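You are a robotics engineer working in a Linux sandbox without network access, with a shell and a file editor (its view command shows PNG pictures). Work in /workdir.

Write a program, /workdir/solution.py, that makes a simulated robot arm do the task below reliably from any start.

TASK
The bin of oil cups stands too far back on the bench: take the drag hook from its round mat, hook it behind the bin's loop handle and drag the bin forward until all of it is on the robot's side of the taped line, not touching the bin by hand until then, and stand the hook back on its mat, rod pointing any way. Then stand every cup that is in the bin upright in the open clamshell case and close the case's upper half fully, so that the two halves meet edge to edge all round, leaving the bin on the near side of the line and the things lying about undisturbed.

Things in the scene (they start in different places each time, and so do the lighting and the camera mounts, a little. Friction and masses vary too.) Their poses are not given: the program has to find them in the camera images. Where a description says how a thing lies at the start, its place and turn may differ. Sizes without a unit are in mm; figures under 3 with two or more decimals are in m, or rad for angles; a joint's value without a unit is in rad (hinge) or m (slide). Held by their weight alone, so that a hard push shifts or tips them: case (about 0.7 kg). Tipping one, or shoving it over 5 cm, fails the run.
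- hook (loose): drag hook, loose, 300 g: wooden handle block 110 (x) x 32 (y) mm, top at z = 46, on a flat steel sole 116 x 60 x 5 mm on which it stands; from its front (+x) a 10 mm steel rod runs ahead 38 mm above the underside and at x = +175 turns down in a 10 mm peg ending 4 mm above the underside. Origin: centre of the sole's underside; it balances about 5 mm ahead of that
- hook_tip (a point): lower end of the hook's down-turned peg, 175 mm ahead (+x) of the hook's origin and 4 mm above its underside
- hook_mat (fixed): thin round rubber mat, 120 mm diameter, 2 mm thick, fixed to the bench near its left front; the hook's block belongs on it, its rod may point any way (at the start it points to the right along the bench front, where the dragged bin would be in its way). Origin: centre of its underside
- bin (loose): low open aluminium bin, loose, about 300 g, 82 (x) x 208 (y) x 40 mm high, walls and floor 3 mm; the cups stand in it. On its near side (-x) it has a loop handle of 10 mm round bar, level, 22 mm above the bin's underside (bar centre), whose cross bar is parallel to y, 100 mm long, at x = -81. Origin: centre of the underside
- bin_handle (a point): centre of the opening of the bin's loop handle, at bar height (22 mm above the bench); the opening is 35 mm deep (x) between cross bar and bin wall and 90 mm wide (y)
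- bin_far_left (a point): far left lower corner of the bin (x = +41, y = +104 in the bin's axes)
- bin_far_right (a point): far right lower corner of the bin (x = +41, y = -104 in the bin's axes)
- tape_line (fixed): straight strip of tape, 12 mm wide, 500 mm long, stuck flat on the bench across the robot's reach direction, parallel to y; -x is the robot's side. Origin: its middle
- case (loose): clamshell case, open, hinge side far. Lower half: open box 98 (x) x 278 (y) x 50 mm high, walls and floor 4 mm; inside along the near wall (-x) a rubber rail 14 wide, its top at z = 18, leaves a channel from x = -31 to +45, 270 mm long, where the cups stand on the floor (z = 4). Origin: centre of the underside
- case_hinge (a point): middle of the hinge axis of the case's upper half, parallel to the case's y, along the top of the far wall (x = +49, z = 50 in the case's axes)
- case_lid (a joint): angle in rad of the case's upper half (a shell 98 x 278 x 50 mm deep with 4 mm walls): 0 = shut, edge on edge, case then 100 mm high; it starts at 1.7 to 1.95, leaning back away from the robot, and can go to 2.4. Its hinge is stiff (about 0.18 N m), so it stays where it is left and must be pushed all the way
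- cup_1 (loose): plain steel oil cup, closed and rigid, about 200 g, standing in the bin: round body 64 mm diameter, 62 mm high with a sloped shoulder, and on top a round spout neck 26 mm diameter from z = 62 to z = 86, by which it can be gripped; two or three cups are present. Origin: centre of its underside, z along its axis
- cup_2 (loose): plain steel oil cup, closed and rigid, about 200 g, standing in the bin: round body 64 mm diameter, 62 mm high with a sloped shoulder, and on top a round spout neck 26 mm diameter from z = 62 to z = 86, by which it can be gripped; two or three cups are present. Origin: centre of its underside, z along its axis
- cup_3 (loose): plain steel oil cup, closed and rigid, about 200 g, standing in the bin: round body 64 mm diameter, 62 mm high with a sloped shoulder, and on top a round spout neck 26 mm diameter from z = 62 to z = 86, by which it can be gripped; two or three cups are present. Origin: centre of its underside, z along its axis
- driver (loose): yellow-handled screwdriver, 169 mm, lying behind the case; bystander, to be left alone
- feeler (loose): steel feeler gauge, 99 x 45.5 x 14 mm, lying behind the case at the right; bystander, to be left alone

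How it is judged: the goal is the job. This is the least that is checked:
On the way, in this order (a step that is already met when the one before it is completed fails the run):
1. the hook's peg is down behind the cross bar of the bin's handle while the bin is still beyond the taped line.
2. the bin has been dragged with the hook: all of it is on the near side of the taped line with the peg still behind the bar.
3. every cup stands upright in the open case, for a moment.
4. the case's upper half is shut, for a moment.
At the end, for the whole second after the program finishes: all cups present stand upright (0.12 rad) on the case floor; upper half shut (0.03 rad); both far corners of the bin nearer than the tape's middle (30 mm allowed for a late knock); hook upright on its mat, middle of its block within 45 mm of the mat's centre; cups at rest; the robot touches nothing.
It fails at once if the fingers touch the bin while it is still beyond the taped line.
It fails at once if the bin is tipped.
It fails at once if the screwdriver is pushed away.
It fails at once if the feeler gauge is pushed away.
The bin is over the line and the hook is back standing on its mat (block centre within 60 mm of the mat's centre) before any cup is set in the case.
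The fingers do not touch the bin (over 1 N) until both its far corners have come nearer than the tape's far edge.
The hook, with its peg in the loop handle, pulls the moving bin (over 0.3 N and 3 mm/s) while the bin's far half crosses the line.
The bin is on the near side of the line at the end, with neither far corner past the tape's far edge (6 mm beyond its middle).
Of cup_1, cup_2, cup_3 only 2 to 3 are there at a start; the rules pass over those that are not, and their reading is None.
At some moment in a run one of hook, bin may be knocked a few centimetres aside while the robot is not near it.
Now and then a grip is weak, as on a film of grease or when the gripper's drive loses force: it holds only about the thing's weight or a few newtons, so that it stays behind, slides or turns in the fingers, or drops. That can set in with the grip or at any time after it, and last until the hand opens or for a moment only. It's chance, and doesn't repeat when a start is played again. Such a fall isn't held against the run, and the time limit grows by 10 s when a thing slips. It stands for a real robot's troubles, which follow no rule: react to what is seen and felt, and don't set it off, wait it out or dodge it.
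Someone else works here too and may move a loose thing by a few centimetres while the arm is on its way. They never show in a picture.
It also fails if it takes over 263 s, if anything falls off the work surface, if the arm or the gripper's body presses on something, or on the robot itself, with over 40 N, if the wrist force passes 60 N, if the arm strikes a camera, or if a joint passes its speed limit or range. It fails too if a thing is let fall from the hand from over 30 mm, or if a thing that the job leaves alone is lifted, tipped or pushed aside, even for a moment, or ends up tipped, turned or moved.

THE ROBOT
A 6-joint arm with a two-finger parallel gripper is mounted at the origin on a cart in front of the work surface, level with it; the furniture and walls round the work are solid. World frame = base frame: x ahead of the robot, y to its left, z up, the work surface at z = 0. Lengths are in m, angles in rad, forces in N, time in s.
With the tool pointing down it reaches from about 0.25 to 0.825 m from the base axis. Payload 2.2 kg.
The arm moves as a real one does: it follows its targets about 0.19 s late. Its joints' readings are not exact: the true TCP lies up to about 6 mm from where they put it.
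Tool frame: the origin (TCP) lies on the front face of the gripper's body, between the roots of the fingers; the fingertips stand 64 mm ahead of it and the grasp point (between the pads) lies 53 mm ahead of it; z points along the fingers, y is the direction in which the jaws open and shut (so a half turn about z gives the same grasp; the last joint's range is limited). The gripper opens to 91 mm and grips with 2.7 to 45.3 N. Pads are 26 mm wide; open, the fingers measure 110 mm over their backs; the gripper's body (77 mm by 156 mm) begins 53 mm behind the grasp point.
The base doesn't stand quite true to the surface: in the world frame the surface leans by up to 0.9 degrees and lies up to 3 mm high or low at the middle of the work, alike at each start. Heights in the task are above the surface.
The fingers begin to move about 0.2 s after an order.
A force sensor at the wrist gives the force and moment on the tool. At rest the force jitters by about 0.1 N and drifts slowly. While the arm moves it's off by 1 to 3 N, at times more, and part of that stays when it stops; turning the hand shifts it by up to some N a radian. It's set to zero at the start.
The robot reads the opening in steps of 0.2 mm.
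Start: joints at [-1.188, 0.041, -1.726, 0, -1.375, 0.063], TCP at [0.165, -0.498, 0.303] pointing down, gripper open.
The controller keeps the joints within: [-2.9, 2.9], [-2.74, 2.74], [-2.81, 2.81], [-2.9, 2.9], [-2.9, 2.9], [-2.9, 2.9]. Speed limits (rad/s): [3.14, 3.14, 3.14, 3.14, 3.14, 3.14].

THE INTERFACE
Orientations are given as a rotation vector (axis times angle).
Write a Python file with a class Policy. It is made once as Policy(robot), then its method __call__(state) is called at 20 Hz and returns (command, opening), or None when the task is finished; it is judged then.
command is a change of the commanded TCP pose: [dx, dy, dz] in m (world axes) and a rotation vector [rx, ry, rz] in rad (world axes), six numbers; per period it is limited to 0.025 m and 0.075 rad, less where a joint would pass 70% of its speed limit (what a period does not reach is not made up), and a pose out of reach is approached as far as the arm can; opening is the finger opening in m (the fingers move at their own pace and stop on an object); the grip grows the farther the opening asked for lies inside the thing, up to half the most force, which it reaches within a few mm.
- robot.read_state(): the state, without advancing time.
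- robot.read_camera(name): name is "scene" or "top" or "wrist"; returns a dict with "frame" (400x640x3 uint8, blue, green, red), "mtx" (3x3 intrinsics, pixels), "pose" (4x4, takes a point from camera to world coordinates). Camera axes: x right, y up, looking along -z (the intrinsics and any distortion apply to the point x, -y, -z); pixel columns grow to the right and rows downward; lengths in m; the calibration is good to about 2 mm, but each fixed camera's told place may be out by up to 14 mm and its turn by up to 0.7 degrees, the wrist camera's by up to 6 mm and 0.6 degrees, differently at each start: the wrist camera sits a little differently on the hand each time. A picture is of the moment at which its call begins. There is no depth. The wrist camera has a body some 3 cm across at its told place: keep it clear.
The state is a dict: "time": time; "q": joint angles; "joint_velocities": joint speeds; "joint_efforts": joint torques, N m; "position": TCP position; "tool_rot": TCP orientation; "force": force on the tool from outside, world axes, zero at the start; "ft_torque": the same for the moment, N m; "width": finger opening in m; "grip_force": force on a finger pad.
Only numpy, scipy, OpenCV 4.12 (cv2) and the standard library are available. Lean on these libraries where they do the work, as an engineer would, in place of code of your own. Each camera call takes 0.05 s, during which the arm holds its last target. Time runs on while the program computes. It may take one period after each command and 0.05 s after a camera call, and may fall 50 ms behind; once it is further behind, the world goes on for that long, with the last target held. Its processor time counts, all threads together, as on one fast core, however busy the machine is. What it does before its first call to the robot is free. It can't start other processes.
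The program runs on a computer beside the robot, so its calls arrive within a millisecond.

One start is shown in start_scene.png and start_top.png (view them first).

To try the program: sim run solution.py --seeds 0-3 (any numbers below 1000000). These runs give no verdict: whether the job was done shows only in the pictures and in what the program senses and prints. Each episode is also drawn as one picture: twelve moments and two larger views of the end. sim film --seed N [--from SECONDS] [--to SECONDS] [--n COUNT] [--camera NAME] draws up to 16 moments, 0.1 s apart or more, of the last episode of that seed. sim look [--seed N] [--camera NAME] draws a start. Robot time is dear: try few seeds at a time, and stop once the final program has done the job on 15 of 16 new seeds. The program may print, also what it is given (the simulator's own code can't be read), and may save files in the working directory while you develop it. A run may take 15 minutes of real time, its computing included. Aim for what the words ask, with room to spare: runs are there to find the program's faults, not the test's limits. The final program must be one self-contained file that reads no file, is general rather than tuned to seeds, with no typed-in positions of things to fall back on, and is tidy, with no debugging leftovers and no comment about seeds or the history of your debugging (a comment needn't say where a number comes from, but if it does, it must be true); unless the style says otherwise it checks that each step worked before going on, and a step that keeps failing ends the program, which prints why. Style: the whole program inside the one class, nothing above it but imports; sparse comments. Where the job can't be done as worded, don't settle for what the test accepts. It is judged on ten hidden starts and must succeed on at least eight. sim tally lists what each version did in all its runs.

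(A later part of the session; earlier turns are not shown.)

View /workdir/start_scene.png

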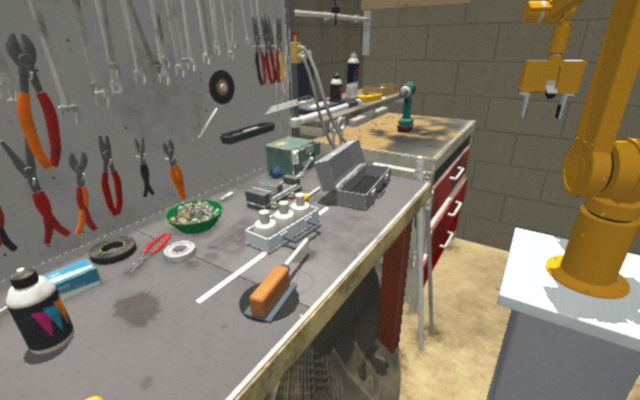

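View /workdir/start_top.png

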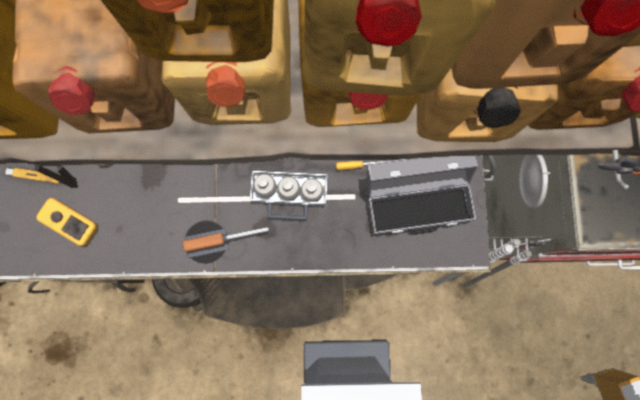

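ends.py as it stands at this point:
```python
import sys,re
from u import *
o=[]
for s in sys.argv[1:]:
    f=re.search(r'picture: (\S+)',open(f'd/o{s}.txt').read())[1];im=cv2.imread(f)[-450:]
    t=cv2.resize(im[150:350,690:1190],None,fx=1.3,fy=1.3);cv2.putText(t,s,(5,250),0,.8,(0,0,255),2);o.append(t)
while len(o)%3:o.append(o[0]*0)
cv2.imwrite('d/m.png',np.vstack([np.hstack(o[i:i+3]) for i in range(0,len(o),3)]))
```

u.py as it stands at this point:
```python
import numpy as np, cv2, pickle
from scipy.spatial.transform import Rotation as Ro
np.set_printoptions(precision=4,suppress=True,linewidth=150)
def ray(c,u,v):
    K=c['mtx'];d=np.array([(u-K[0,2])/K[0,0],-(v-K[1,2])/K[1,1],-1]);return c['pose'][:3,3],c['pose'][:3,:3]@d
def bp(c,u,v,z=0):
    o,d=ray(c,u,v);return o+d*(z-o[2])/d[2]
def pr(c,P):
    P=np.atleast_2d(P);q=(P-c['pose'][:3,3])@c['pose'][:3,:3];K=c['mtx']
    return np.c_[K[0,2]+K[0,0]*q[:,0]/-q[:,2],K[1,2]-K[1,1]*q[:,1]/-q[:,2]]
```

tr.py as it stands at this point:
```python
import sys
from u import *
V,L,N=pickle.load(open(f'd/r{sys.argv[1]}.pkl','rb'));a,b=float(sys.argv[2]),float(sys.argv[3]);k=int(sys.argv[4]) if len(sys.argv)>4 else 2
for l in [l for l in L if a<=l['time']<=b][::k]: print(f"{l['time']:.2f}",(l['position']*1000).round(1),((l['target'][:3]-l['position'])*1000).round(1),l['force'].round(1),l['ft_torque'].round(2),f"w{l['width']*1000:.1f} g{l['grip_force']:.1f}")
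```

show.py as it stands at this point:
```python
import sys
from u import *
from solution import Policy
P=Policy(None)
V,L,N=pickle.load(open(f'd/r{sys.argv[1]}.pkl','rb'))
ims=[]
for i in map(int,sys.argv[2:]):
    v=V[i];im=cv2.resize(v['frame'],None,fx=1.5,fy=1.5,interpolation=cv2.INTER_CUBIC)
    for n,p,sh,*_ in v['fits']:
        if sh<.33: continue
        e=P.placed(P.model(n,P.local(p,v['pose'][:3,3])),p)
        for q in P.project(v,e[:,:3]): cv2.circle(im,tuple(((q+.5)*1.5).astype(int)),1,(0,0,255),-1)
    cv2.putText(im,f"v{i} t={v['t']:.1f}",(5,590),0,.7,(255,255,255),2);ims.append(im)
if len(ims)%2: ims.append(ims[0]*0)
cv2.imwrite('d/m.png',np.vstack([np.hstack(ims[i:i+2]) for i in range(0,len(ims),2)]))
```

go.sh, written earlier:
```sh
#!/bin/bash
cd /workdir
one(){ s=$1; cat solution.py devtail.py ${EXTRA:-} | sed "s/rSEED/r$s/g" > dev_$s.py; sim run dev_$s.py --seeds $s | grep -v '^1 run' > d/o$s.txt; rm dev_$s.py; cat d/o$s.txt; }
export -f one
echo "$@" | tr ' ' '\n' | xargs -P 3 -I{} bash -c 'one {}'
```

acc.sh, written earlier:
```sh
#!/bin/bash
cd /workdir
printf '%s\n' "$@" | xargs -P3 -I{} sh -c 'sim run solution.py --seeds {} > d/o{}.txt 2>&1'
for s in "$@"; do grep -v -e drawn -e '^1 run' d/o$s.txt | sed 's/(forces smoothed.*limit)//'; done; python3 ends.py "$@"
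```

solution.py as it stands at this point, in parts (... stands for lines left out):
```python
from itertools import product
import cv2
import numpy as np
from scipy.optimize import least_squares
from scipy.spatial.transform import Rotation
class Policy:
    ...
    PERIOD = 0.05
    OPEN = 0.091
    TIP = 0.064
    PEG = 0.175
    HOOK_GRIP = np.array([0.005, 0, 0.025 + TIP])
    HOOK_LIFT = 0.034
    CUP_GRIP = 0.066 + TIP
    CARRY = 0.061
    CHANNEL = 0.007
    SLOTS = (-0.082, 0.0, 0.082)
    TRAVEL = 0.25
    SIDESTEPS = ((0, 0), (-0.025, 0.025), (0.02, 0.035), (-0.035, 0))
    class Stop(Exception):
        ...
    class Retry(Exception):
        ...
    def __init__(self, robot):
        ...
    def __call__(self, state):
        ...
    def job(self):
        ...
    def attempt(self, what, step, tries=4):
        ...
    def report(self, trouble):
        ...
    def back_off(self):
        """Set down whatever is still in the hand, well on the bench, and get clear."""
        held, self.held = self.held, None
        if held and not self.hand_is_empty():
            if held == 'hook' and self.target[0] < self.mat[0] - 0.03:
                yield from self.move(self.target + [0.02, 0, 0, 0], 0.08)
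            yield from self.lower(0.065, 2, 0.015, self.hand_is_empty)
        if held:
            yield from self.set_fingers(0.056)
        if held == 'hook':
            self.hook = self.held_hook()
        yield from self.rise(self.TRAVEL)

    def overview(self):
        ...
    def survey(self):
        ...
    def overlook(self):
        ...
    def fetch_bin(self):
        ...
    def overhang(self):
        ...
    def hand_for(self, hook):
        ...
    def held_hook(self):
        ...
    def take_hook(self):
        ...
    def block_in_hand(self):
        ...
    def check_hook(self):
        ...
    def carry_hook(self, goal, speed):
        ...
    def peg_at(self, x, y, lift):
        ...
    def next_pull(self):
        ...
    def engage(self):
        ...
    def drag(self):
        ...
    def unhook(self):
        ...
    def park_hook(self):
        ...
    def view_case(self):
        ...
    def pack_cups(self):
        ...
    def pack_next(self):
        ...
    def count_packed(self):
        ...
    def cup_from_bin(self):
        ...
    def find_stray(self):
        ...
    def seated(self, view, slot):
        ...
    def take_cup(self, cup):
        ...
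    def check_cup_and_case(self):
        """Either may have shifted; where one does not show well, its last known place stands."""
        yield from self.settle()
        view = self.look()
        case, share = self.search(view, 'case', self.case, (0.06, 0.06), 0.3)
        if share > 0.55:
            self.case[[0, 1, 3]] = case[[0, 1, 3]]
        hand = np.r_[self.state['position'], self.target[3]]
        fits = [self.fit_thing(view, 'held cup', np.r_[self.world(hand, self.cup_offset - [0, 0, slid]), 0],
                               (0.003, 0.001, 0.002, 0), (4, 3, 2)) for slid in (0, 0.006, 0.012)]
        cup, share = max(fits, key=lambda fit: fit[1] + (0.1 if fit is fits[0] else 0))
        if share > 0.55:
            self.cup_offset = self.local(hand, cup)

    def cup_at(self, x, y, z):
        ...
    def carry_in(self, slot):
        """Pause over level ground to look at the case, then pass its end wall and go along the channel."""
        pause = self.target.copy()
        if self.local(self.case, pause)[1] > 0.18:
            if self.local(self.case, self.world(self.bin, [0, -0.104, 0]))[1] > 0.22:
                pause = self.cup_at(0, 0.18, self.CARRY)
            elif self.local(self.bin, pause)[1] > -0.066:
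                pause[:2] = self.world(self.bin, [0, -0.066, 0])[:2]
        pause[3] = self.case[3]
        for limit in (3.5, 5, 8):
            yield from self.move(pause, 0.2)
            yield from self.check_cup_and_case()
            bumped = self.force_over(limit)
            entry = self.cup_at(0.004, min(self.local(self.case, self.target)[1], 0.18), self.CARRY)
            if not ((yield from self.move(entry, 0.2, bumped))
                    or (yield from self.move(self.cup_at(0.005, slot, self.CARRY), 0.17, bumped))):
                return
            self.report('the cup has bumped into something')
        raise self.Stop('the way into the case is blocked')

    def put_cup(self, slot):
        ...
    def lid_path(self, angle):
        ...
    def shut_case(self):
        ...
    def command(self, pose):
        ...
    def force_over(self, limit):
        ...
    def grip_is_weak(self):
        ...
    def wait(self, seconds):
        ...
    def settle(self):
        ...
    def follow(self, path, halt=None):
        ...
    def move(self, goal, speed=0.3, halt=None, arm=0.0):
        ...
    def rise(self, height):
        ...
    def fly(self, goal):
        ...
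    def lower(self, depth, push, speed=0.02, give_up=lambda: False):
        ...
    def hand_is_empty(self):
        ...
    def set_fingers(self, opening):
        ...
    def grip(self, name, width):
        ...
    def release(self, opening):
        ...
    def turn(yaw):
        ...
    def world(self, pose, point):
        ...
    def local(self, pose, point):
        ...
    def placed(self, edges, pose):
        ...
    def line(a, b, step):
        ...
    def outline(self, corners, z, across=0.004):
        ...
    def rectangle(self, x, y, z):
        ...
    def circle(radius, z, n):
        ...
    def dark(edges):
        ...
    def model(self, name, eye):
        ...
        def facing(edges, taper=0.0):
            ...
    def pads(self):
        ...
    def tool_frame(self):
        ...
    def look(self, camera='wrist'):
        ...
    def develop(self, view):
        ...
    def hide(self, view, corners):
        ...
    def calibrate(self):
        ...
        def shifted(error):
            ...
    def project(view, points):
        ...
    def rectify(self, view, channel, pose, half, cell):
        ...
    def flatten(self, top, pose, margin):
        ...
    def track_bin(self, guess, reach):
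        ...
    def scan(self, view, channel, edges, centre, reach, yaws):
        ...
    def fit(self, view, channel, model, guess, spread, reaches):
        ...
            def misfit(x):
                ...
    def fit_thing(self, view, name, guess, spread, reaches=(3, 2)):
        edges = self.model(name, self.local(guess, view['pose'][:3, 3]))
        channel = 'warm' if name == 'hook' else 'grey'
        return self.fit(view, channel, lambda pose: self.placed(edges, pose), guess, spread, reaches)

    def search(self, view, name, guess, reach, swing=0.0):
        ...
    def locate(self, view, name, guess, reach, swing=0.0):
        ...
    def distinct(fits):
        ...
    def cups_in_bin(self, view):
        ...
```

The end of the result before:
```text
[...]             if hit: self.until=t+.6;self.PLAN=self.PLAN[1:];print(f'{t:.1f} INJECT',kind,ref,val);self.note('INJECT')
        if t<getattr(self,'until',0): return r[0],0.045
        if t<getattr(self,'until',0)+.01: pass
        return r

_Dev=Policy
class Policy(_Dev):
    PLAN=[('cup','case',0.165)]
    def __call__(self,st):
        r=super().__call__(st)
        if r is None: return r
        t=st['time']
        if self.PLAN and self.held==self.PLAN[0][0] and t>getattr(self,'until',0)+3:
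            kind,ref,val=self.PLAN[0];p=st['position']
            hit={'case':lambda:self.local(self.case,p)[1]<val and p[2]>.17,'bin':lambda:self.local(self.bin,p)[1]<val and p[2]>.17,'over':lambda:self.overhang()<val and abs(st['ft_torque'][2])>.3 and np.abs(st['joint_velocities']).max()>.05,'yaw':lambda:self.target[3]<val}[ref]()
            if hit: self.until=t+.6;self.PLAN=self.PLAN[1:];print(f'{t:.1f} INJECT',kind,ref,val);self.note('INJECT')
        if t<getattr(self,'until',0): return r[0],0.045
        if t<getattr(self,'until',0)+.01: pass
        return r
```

```bash
cd /workdir; cat > catch.py <<'E'

class Policy(Policy):
    once=True
    def unhook(self):
        if self.once:
            self.once=False; self.HOOK_LIFT=0.0; print(self.state['time'],'INJECT low peg')
        try: yield from super().unhook()
        finally: self.HOOK_LIFT=0.034
E
(EXTRA=catch.py ./go.sh 113 > d/a.txt &  ./go.sh 112 > d/b.txt; wait); cat d/a.txt d/b.txt; python3 ends.py 112 113; python3 - <<'E'
from u import *
for s in (112,113):
  V,L,N=pickle.load(open(f'd/r{s}.pkl','rb'))
  for i,v in enumerate(V):
    r=[(n,p,round(sh,2)) for n,p,sh,g,a in v['fits'] if n in('bin','hook','mat')]
    if r: print(s,i,round(v['t'],1),r)
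E
```

View /workdir/d/m.png

```text
seed 113: ran (136.11 s, 3.11 s of it while the program computed)
  peaks (forces smoothed over 0.04 s; joint_speed as a share of its limit): {'wrist_N': 14.16, 'joint_speed': 0.44}
  printed:
    23 s: the bin does not follow the hook
    23.1583 INJECT low peg
    25 s: bringing the bin forward: the peg has caught on something
    74 s: the cup has bumped into something
seed 113 drawn, picture: /workdir/pics/film_76_113.png
seed 112: ran (104.1 s, 2.65 s of it while the program computed)
  peaks (forces smoothed over 0.04 s; joint_speed as a share of its limit): {'wrist_N': 18.21, 'joint_speed': 0.39}; upsets: ['hook knocked at 50.3 s']
  printed:
    97 s: leaving bin and hook in place: the grip has gone weak
seed 112 drawn, picture: /workdir/pics/film_77_112.png
112 1 0.3 [('hook', array([ 0.6119,  0.3836,  0.0043, -1.7839]), np.float64(0.9)), ('mat', array([ 0.6084,  0.3808,  0.    , -1.7839]), np.float64(0.84))]
112 3 6.0 [('bin', array([ 0.7104,  0.1919,  0.0019, -0.0505]), np.float64(0.84))]
112 4 7.7 [('mat', array([ 0.6044,  0.3689,  0.0023, -1.7839]), np.float64(0.83))]
112 5 8.2 [('bin', array([ 0.7104,  0.1919, -0.0013, -0.0505]), np.float64(0.88))]
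112 7 10.4 [('hook', array([ 0.612 ,  0.3777,  0.0043, -1.7802]), np.float64(0.98))]
112 8 12.1 [('hook', array([ 0.6108,  0.3759,  0.0043, -1.7786]), np.float64(0.93))]
112 25 38.6 [('bin', array([ 0.5791,  0.1977, -0.0009,  0.0082]), np.float64(0.86))]
112 27 39.4 [('hook', array([0.6074, 0.3791, 0.0043, 3.1341]), np.float64(0.87))]
112 28 40.9 [('bin', array([0.5791, 0.1985, 0.0028, 0.0065]), np.float64(0.95))]
112 34 59.2 [('bin', array([0.5786, 0.19  , 0.0028, 0.0021]), np.float64(0.97))]
112 41 91.1 [('bin', array([ 0.5791,  0.1978, -0.0009,  0.0081]), np.float64(0.9))]
112 43 92.0 [('hook', array([0.608 , 0.3354, 0.0043, 3.187 ]), np.float64(0.96))]
112 44 93.7 [('hook', array([0.6056, 0.3355, 0.0043, 3.1959]), np.float64(0.83))]
112 46 101.5 [('bin', array([ 0.5786,  0.19  , -0.0015,  0.0021]), np.float64(0.89))]
112 48 102.7 [('hook', array([0.6077, 0.3449, 0.0043, 3.1995]), np.float64(0.9))]
113 1 0.3 [('hook', array([ 0.5514,  0.404 ,  0.0041, -1.2443]), np.float64(0.9)), ('mat', array([ 0.5729,  0.4135,  0.    , -1.2443]), np.float64(0.76))]
113 3 6.0 [('bin', array([0.7166, 0.1394, 0.0013, 0.0693]), np.float64(0.94))]
113 4 7.4 [('mat', array([ 0.5579,  0.409 ,  0.0021, -1.2443]), np.float64(0.85))]
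113 5 8.1 [('bin', array([0.7166, 0.1394, 0.0016, 0.0693]), np.float64(0.89))]
113 7 11.0 [('hook', array([ 0.5548,  0.4062,  0.0041, -1.2318]), np.float64(0.95))]
113 8 12.7 [('hook', array([ 0.5521,  0.408 ,  0.0041, -1.2329]), np.float64(0.98))]
113 18 30.4 [('bin', array([ 0.6809,  0.1589,  0.0022, -0.0184]), np.float64(0.93))]
113 20 33.2 [('hook', array([0.5737, 0.364 , 0.0041, 4.9985]), np.float64(0.92))]
113 21 34.8 [('hook', array([0.5713, 0.366 , 0.0041, 4.992 ]), np.float64(0.98))]
113 36 60.1 [('bin', array([ 0.5884,  0.1717,  0.002 , -0.0324]), np.float64(0.91))]
113 38 61.4 [('hook', array([0.5561, 0.4074, 0.0041, 3.1317]), np.float64(0.6))]
113 39 63.0 [('bin', array([ 0.5875,  0.1714,  0.0019, -0.0306]), np.float64(0.99))]
113 46 86.3 [('bin', array([ 0.5873,  0.1714,  0.0018, -0.0345]), np.float64(0.99))]
113 52 103.2 [('bin', array([ 0.5882,  0.1717,  0.0017, -0.0353]), np.float64(0.99))]
113 59 133.4 [('bin', array([ 0.5882,  0.1717,  0.0021, -0.0353]), np.float64(0.94))]
113 61 134.6 [('hook', array([0.5561, 0.407 , 0.0041, 3.1263]), np.float64(0.74))]
```

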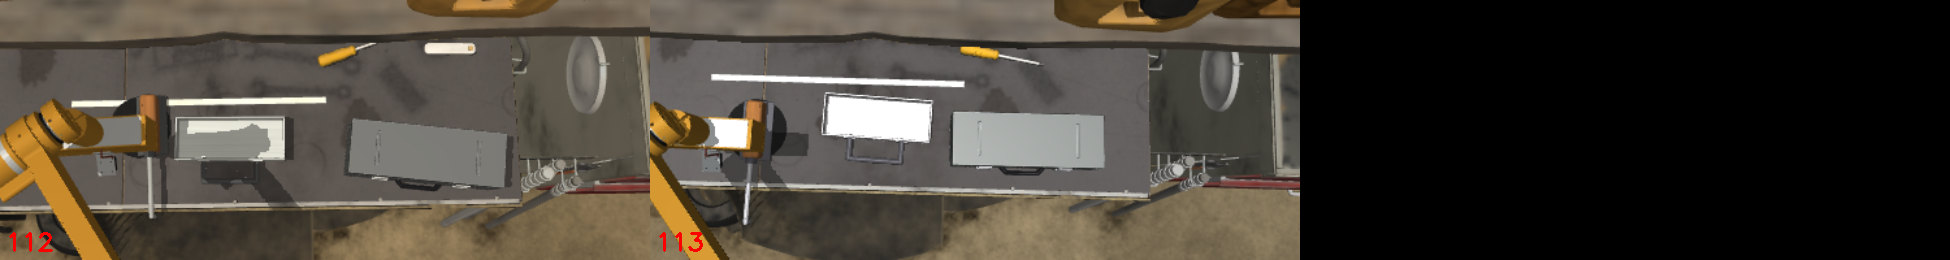

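```bash
cd /workdir; python3 tr.py 112 95 99.5 3; echo; python3 tr.py 113 70.5 76 3; python3 - <<'E'
from u import *
V,L,N=pickle.load(open(f'd/r113.pkl','rb'))
for i,v in enumerate(V[38:46],38): print(i,round(v['t'],1),[(n,p,round(sh,2)) for n,p,sh,g,a in v['fits'] if sh>.5])
E
```

```text
95.03 [600.8 334.9 112.7] [-0.1  0.4 -5.4] [-0.1  0.1 -0.1] [ 0.02 -0.01  0.  ] w39.0 g0.0
95.18 [600.8 335.  109.7] [-0.1  0.3 -5.4] [-0.3 -0.   0. ] [ 0.02 -0.   -0.  ] w39.0 g0.0
95.33 [600.7 334.9 106.7] [-0.1  0.3 -5.4] [0.  0.1 0.1] [ 0.02 -0.01  0.  ] w39.0 g0.0
95.48 [600.8 334.9 103.7] [-0.1  0.3 -5.4] [0.1 0.1 0.1] [ 0.03 -0.01  0.  ] w39.0 g0.0
95.63 [600.8 335.  100.7] [-0.1  0.3 -5.5] [ 0.1 -0.1  0.3] [ 0.02 -0.01 -0.01] w39.0 g0.0
95.78 [600.8 335.   97.7] [-0.1  0.3 -4.5] [0.1 0.1 0.2] [ 0.02 -0.02  0.  ] w39.0 g0.0
95.93 [600.7 334.9  95. ] [-0.1  0.3 -1.8] [ 0.   0.  -0.1] [ 0.02 -0.01 -0.  ] w39.0 g0.0
96.08 [600.7 334.9  94.2] [-0.1  0.3 -1. ] [ 0.  0. -0.] [ 0.02 -0.01 -0.  ] w39.0 g0.0
96.23 [600.8 335.   94.2] [-0.1  0.3 -0.9] [-0.2  0.1 -0. ] [ 0.02 -0.01 -0.01] w39.0 g0.0
96.38 [600.8 335.   94.2] [-0.2  0.3 -0.9] [-0.2  0.   0.8] [0.09 0.03 0.01] w32.0 g22.5
96.58 [600.8 335.   94.1] [-0.2  0.2 -0.3] [0.3 0.2 0.6] [ 0.18 -0.1   0.01] w32.0 g13.8
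96.73 [600.8 335.1  94.2] [-0.2  0.2 -0.3] [0.4 0.3 0.5] [ 0.16 -0.1   0.02] w32.0 g13.0
96.88 [600.8 335.1  94.1] [-0.2  0.2 -1.8] [0.5 0.6 0.6] [ 0.17 -0.09  0.02] w32.0 g13.0
97.03 [600.9 335.1  94.2] [-0.2  0.2 -4.1] [0.5 0.6 0.5] [ 0.16 -0.09  0.02] w32.0 g13.0
97.18 [601.  335.1  92.9] [-0.3  0.1 -5.1] [-0.2 -0.8  1.5] [ 0.   -0.    0.03] w32.0 g13.0
97.33 [600.7 335.   90. ] [-0.1  0.2 -4.4] [0.2 0.9 1.2] [ 0.28 -0.    0.01] w32.0 g13.0
97.48 [600.7 335.   87.7] [-0.1  0.2 -4.4] [-0.2  0.9  1.4] [0.29 0.01 0.01] w32.0 g13.0
97.63 [600.7 335.1  85.4] [-0.1  0.2 -4.3] [-0.2  0.9  1.5] [0.3  0.   0.02] w32.0 g13.0
97.78 [600.7 335.1  83.2] [-0.1  0.2 -4.3] [-0.1  0.8  1.4] [0.3  0.   0.02] w32.0 g13.0
97.93 [600.7 335.   80.9] [-0.   0.2 -4.3] [-0.1  1.2  1.2] [0.31 0.01 0.02] w32.0 g13.0
98.08 [600.7 335.   78.7] [-0.1  0.2 -4.3] [-0.   0.9  1.4] [ 0.32 -0.01  0.02] w32.0 g13.0
98.23 [600.7 335.1  76.4] [-0.   0.2 -4.3] [0.1 1.  1.3] [ 0.32 -0.    0.02] w32.0 g13.0
98.38 [600.9 335.   75.5] [-0.2 -0.   0. ] [-0.9 -2.2 11.1] [0.01 0.24 0.03] w32.0 g13.9
98.53 [601.  335.1  75.6] [-0.2 -0.1 -0. ] [-0.9 -2.5 11.2] [-0.12  0.22  0.03] w32.0 g13.0
98.68 [601.1 334.6  75.5] [-0.4  0.4  0.1] [ 0.1 -8.7 12.8] [-1.33  0.04  0.01] w38.8 g6.4
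98.83 [601.2 334.8  75.7] [-0.4  0.2 -0.1] [ 1.  -7.2 14. ] [-0.96 -0.18 -0.05] w53.6 g8.2
98.98 [601.2 334.6  75.7] [-0.4  0.4 -0.1] [ 0.6 -9.5 15.3] [-1.27 -0.02 -0.02] w55.8 g8.8
99.13 [601.3 334.6  75.7] [-0.5  0.4  5.8] [ 0.5 -9.7 15.3] [-1.33 -0.05 -0.02] w55.8 g8.7
99.28 [601.  335.   75.8] [-0.2  0.  21.8] [ 1.6 -0.2  1.3] [ 0.01 -0.21 -0.02] w56.0 g0.7
99.43 [598.4 333.5  82.9] [ 2.4  1.5 38. ] [-0.2  2.4 -2.3] [ 0.45 -0.07 -0.03] w56.0 g1.1

70.53 [583.6 106.9 193.2] [ 0.2  0.2 -0.4] [-0.8 -0.9 -2.3] [ 0.04  0.01 -0.02] w24.4 g22.6
70.68 [583.6 106.9 193.4] [ 0.4  0.  -0.5] [-0.7 -0.3 -1.5] [ 0.04  0.   -0.04] w24.4 g22.6
70.83 [583.7 107.  193.6] [ 0.5 -0.2 -0.7] [-0.6  0.1 -1.9] [ 0.03  0.   -0.02] w24.4 g22.6
70.98 [583.9 107.  193.8] [ 0.5 -0.5 -1. ] [-0.2  0.2 -2. ] [ 0.04  0.01 -0.03] w24.4 g22.6
71.13 [584.1 107.  194. ] [ 0.6 -0.8 -1.2] [-0.5 -0.2 -1.8] [ 0.04 -0.   -0.03] w24.4 g22.6
71.28 [584.3 107.1 194.3] [ 0.6 -1.  -1.5] [-0.8  0.1 -2.3] [ 0.04  0.01 -0.03] w24.4 g22.6
71.43 [584.5 107.2 194.6] [ 0.6 -1.3 -1.7] [-0.3  0.1 -2.1] [ 0.04  0.   -0.04] w24.4 g22.6
71.58 [584.7 107.2 194.8] [ 0.6 -1.5 -2. ] [-0.8 -0.1 -2.1] [ 0.03 -0.   -0.03] w24.4 g22.6
71.73 [584.9 107.2 195.1] [ 0.5 -1.7 -2.2] [-1.   0.1 -2. ] [ 0.02 -0.   -0.04] w24.4 g22.6
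71.88 [585.  107.3 195.3] [ 0.5 -1.8 -2.5] [-0.5 -0.3 -2.1] [ 0.04 -0.01 -0.05] w24.4 g22.6
72.03 [585.1 107.3 195.4] [ 0.4 -1.8 -2.5] [-0.8 -0.1 -2. ] [ 0.04 -0.   -0.03] w24.4 g22.6
72.18 [585.2 107.  195.5] [ 0.3 -1.6 -2.6] [-0.6  0.4 -2. ] [ 0.02 -0.   -0.04] w24.4 g22.6
72.33 [585.5 106.  195.6] [-0.  -0.6 -2.7] [-0.5  0.3 -2.1] [ 0.03 -0.01 -0.03] w24.4 g22.6
72.48 [585.7 105.4 195.4] [-0.2  0.  -2.5] [-0.7  0.  -2. ] [ 0.02 -0.01 -0.04] w24.4 g22.6
72.63 [585.7 105.1 194.4] [-0.5 -0.8 -1.6] [-0.5  0.1 -2.1] [ 0.02 -0.01 -0.03] w24.4 g22.6
72.88 [585.7 104.7 193.9] [ -5.2 -13.4  -1.8] [-0.7  0.5 -1.9] [ 0.05  0.   -0.03] w24.4 g22.6
73.03 [585.6  98.  194.2] [-11.8 -25.7  -3.2] [ 0.1  0.6 -2.4] [ 0.09 -0.08 -0.04] w24.4 g22.6
73.18 [578.7  81.9 192.8] [ -9.5 -22.6  -2.5] [-0.1  0.6 -1.4] [ 0.02 -0.01 -0.03] w24.4 g22.6
73.33 [572.3  65.9 191.8] [-3.4 -9.1 -1.7] [-0.8 -0.2 -2.1] [-0.03  0.01 -0.03] w24.4 g22.6
73.48 [569.7  58.5 191.4] [-0.5 -8.6 -1.3] [-0.5 -0.  -2.2] [ 0.01 -0.   -0.04] w24.4 g22.6
73.63 [569.3  53.4 191.2] [  0.3 -15.4  -1. ] [-0.5  0.5 -1.9] [ 0.05 -0.01 -0.03] w24.4 g22.6
73.78 [569.4  44.8 191. ] [0. 0. 0.] [-2.3  3.8 -0.9] [0.81 0.4  0.02] w24.4 g22.7
73.93 [569.5  37.7 190.8] [ 2.4 16.5  0.4] [-2.1  0.5 -1.7] [ 0.01  0.31 -0.06] w24.4 g22.6
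74.08 [569.   44.8 190.9] [ 8.4 30.3  1.1] [-0.5 -0.6 -1.9] [-0.02  0.01 -0.03] w24.4 g22.6
74.23 [573.4  62.5 191.8] [ 9.5 33.4  0.7] [-0.7 -0.3 -1.6] [ 0.01 -0.05 -0.04] w24.4 g22.6
74.38 [579.9  84.1 193. ] [ 5.6 21.4 -0.2] [-0.1  0.5 -2.2] [ 0.05 -0.02 -0.04] w24.4 g22.6
74.53 [584.   99.9 193.3] [ 1.5  5.5 -0.4] [-0.4  0.6 -1.7] [ 0.08 -0.03 -0.03] w24.4 g22.6
74.68 [585.2 104.4 193.4] [ 0.3  1.1 -0.6] [-0.8  0.2 -1.7] [ 0.04 -0.02 -0.04] w24.4 g22.6
74.88 [585.6 104.7 193.7] [-1.8 -4.2 -1. ] [-0.7  0.1 -2.1] [ 0.04 -0.01 -0.04] w24.4 g22.6
75.03 [585.6 104.5 193.7] [ -8.3 -22.7  -1.7] [-0.8  0.8 -1.7] [ 0.11  0.01 -0.04] w24.4 g22.6
75.18 [582.6  93.6 194.2] [-11.8 -30.4  -2.9] [-0.3  0.5 -1.5] [ 0.07 -0.05 -0.05] w24.4 g22.6
75.33 [575.   73.8 192.9] [ -5.9 -15.9  -1.8] [-1.1  0.1 -1.5] [-0.01  0.   -0.03] w24.4 g22.6
75.48 [570.5  61.1 192.5] [-1.2 -8.2 -1.3] [-0.7 -0.3 -1.8] [-0.02  0.01 -0.04] w24.4 g22.6
75.63 [569.7  55.6 192.3] [  0.1 -13.   -1.1] [-0.5  0.4 -1.8] [ 0.03 -0.   -0.04] w24.4 g22.6
75.78 [569.8  47.8 192.1] [  0.6 -20.   -0.9] [-0.3  0.9 -1.9] [ 0.04 -0.01 -0.03] w24.4 g22.6
75.93 [570.   35.6 191.9] [  1.1 -26.3  -0.8] [-3.   1.1 -0.9] [ 0.34  0.46 -0.01] w24.4 g22.7
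38 61.4 [('hook', array([0.5561, 0.4074, 0.0041, 3.1317]), np.float64(0.6))]
39 63.0 [('bin', array([ 0.5875,  0.1714,  0.0019, -0.0306]), np.float64(0.99)), ('cup', array([0.5826, 0.1069, 0.0049, 0.    ]), np.float64(0.9)), ('cup', array([0.5839, 0.1711, 0.0049, 0.    ]), np.float64(0.93)), ('cup', array([0.5933, 0.2381, 0.0049, 0.    ]), np.float64(0.95))]
40 65.6 [('cup', array([0.5844, 0.1075, 0.0049, 0.    ]), np.float64(0.88)), ('packed cup', array([0.5843, 0.1074, 0.0049, 0.    ]), np.float64(0.66))]
41 66.5 [('cup', array([0.5835, 0.1073, 0.0049, 0.    ]), np.float64(0.77)), ('packed cup', array([0.5835, 0.1072, 0.0049, 0.    ]), np.float64(0.64))]
42 72.6 [('case', array([ 0.5725, -0.1223, -0.0329,  0.0387]), np.float64(0.61))]
43 74.8 []
44 77.9 [('case', array([ 0.549 , -0.1117, -0.0028,  0.0149]), np.float64(0.84))]
45 84.4 [('case', array([ 0.5496, -0.1112, -0.0011,  0.015 ]), np.float64(0.94)), ('packed cup', array([ 0.5593, -0.194 ,  0.0029,  0.    ]), np.float64(0.98))]
```

```bash
cd /workdir; python3 - <<'E'
from u import *
V,L,N=pickle.load(open(f'd/r113.pkl','rb'))
print(V[43]['fits'])
import glob
for f in sorted(glob.glob('d/r*.pkl')):
    V,L,N=pickle.load(open(f,'rb'))
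    r=[(round(sh,2),round(1000*(p[2]-g[2]),1)) for v in V if v['near'] and .02<v['st']['width']<.028 for n,p,sh,g,*a in v['fits'] if n=='case']
    if r: print(f,' '.join(f'{a}/{b}' for a,b in r))
E
python3 show.py 113 42 43 44 45
```

View /workdir/d/m.png

```text
[('case', array([ 0.5853, -0.0928, -0.0052,  0.0175]), np.float64(0.42857142857142855), array([ 0.5725, -0.1223, -0.0022,  0.0387]), ((0.06, 0.06), 0.3))]
d/r1.pkl 0.98/0.1 0.86/0.9 0.98/-0.3 0.9/-0.0 0.97/0.6 0.9/-0.9
d/r112.pkl 0.74/-0.0 0.96/0.0 0.74/0.2 0.81/0.0
d/r113.pkl 0.61/-30.7 0.43/-3.0 0.84/-0.6 0.47/-2.7 0.9/-0.9 0.52/-2.3 0.89/0.1
d/r12.pkl 0.82/-0.8 0.88/1.5 0.84/-0.3 0.8/0.5
d/r13.pkl 0.91/0.6 0.88/-0.0 0.91/1.1 0.86/0.7
d/r14.pkl 0.8/0.9 0.74/2.1 0.8/0.8 0.82/0.7
d/r16.pkl 0.98/0.7 0.88/0.1 0.96/1.1 0.93/0.3
d/r18.pkl 0.96/0.6 0.9/1.1 0.95/1.0 0.92/0.6
d/r19.pkl 0.9/-0.8
d/r2.pkl 0.62/-74.7 0.88/-0.7 0.79/0.5 0.94/-0.0
d/r3.pkl 0.95/-0.3 0.86/1.3 0.94/-0.1 0.85/-0.2 0.93/-1.1 0.82/-0.8
d/r4.pkl 0.95/0.0 0.91/0.8 0.95/-0.0 0.89/-0.1 0.94/0.1 0.92/-1.1
d/r5.pkl 0.92/-0.4 0.93/-0.2 0.92/-0.6 0.88/-0.3
d/r6.pkl 0.85/-0.5 0.94/0.8 0.84/0.4 0.95/0.1 0.84/0.1 0.91/-1.2
d/r7.pkl 0.97/0.5 0.88/0.4 0.97/0.7 0.86/0.0
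d/r8.pkl 0.98/1.0 0.91/-0.7 0.86/1.9 0.88/0.5
```

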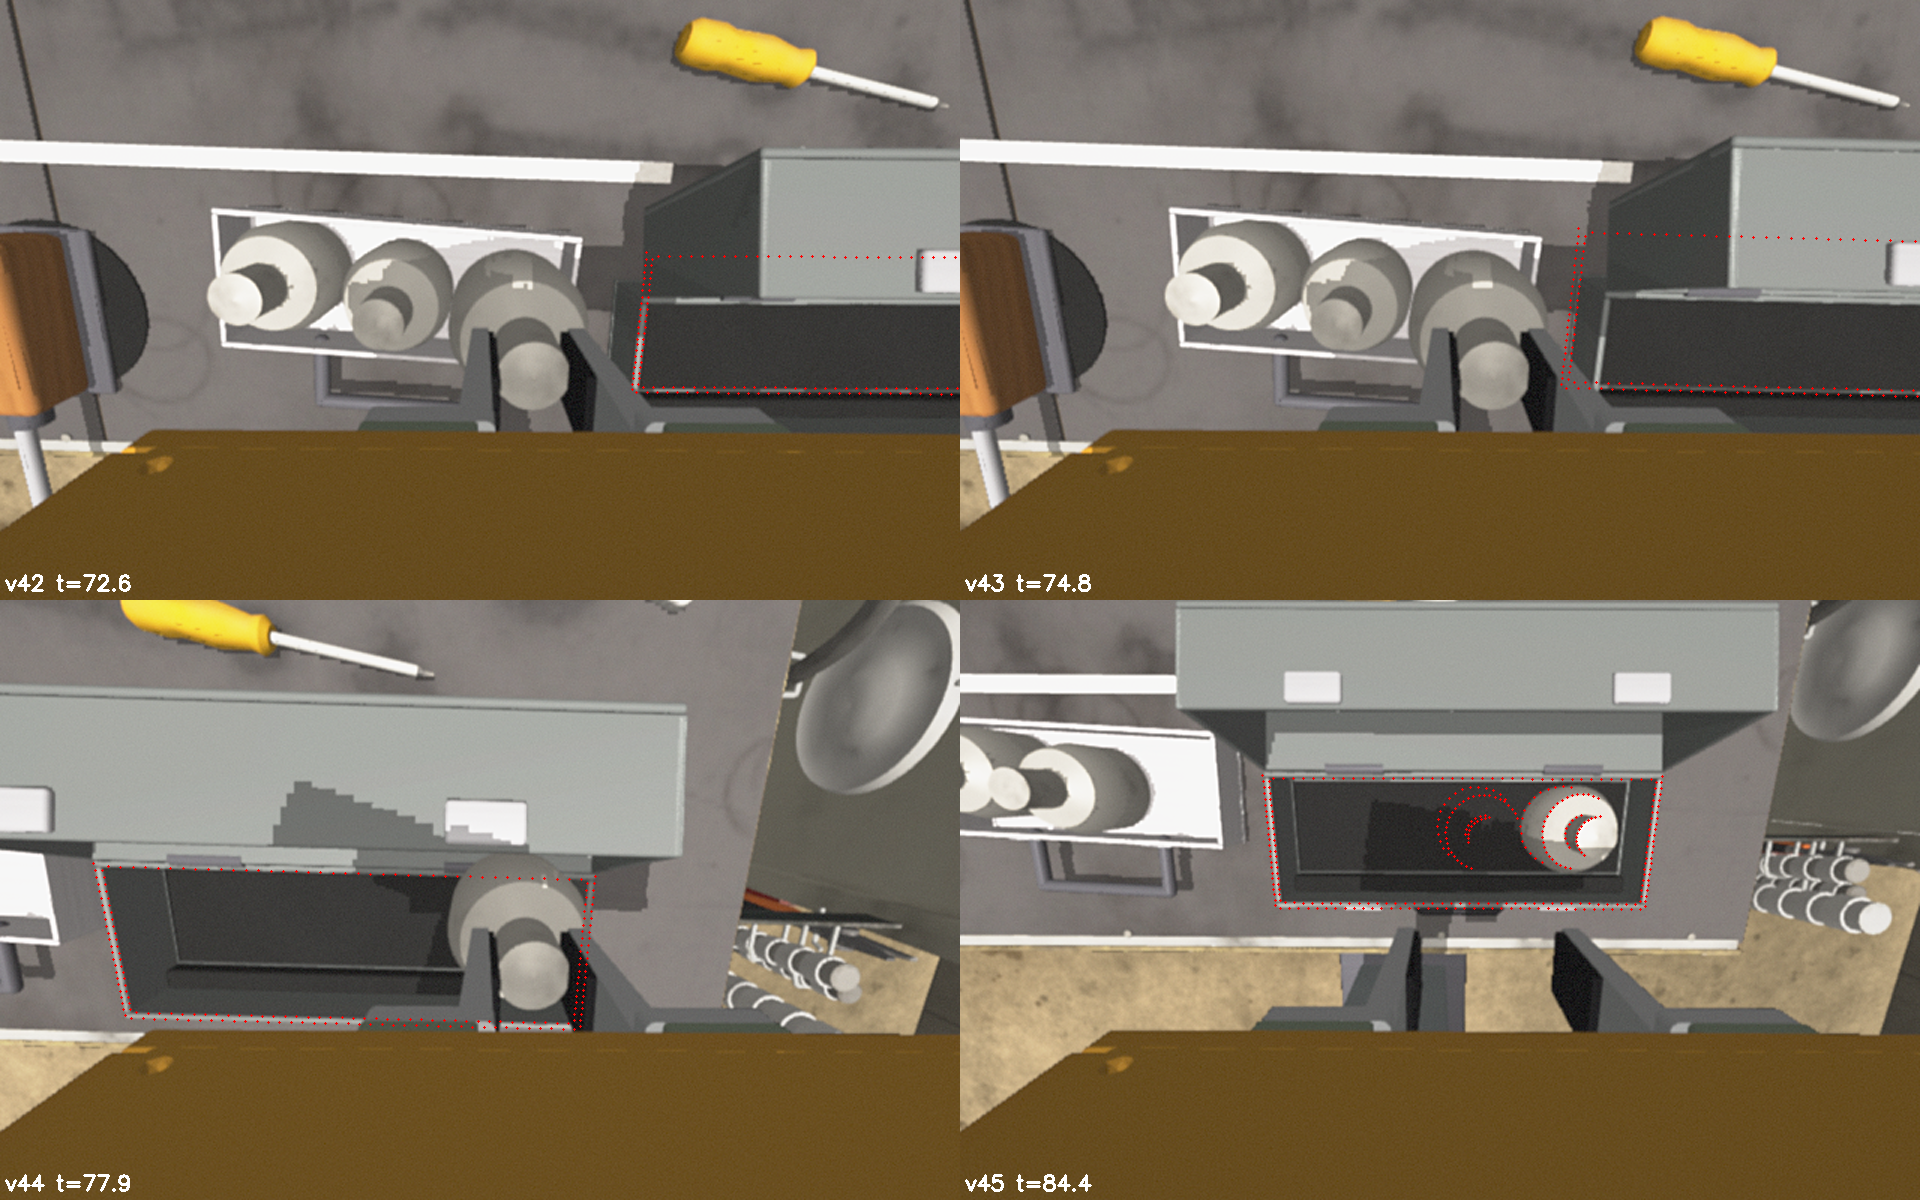

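```bash
cd /workdir; python3 - <<'E'
s=open('solution.py').read()
def rep(a,b):
    global s
    assert s.count(a)==1,a; s=s.replace(a,b)
rep('''        return self.fit(view, channel, lambda pose: self.placed(edges, pose), guess, spread, reaches)
''','''        pose, share = self.fit(view, channel, lambda pose: self.placed(edges, pose), guess, spread, reaches)
        return pose, share if abs(pose[2] - guess[2]) < 0.012 else 0.0
''')
rep('''        if share > 0.55:
            self.case[[0, 1, 3]]''','''        if share > 0.68:
            self.case[[0, 1, 3]]''')
rep('''            self.report('the cup has bumped into something')
''','''            self.report('the cup has bumped into something')
            pause = self.cup_at(0, self.local(self.case, pause)[1], self.CARRY)
''')
rep('''            yield from self.lower(0.065, 2, 0.015, self.hand_is_empty)
''','''            depth = max(self.held_hook()[2] - self.mat[2], 0) + 0.004 if held == 'hook' else 0.065
            yield from self.lower(depth, 2, 0.015, self.hand_is_empty)
''')
open('solution.py','w').write(s)
E
awk 'length>120{print FILENAME": "FNR}' solution.py; md5sum solution.py; ./acc.sh 120 121 122 123 124 125
```

View /workdir/d/m.png

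```text
5a6d08ccb086a5d913ac6f40aff65d8c  solution.py
seed 120: ran (88.61 s, 2.46 s of it while the program computed)
  peaks : {'wrist_N': 15.34, 'joint_speed': 0.38}
seed 121: ran (104.62 s, 2.58 s of it while the program computed)
  peaks : {'wrist_N': 12.05, 'joint_speed': 0.38}; upsets: ['case was moved 15 mm at 3.7 s', 'hook knocked at 54.8 s']
seed 122: ran (94.11 s, 2.51 s of it while the program computed)
  peaks : {'wrist_N': 13.39, 'joint_speed': 0.36}; upsets: ['case was moved 25 mm at 3.5 s', 'bin knocked at 35.3 s']
seed 123: ran (109.57 s, 2.88 s of it while the program computed)
  peaks : {'wrist_N': 14.09, 'joint_speed': 0.39}; upsets: ['case was moved 18 mm at 3.0 s', 'bin knocked at 51.9 s']
seed 124: ran (101.86 s, 2.46 s of it while the program computed)
  peaks : {'wrist_N': 13.14, 'joint_speed': 0.44}; upsets: ['bin knocked at 25.3 s']
seed 125: ran (87.65 s, 2.25 s of it while the program computed)
  peaks : {'wrist_N': 14.49, 'joint_speed': 0.4}; upsets: ['case was moved 32 mm at 3.3 s']
```

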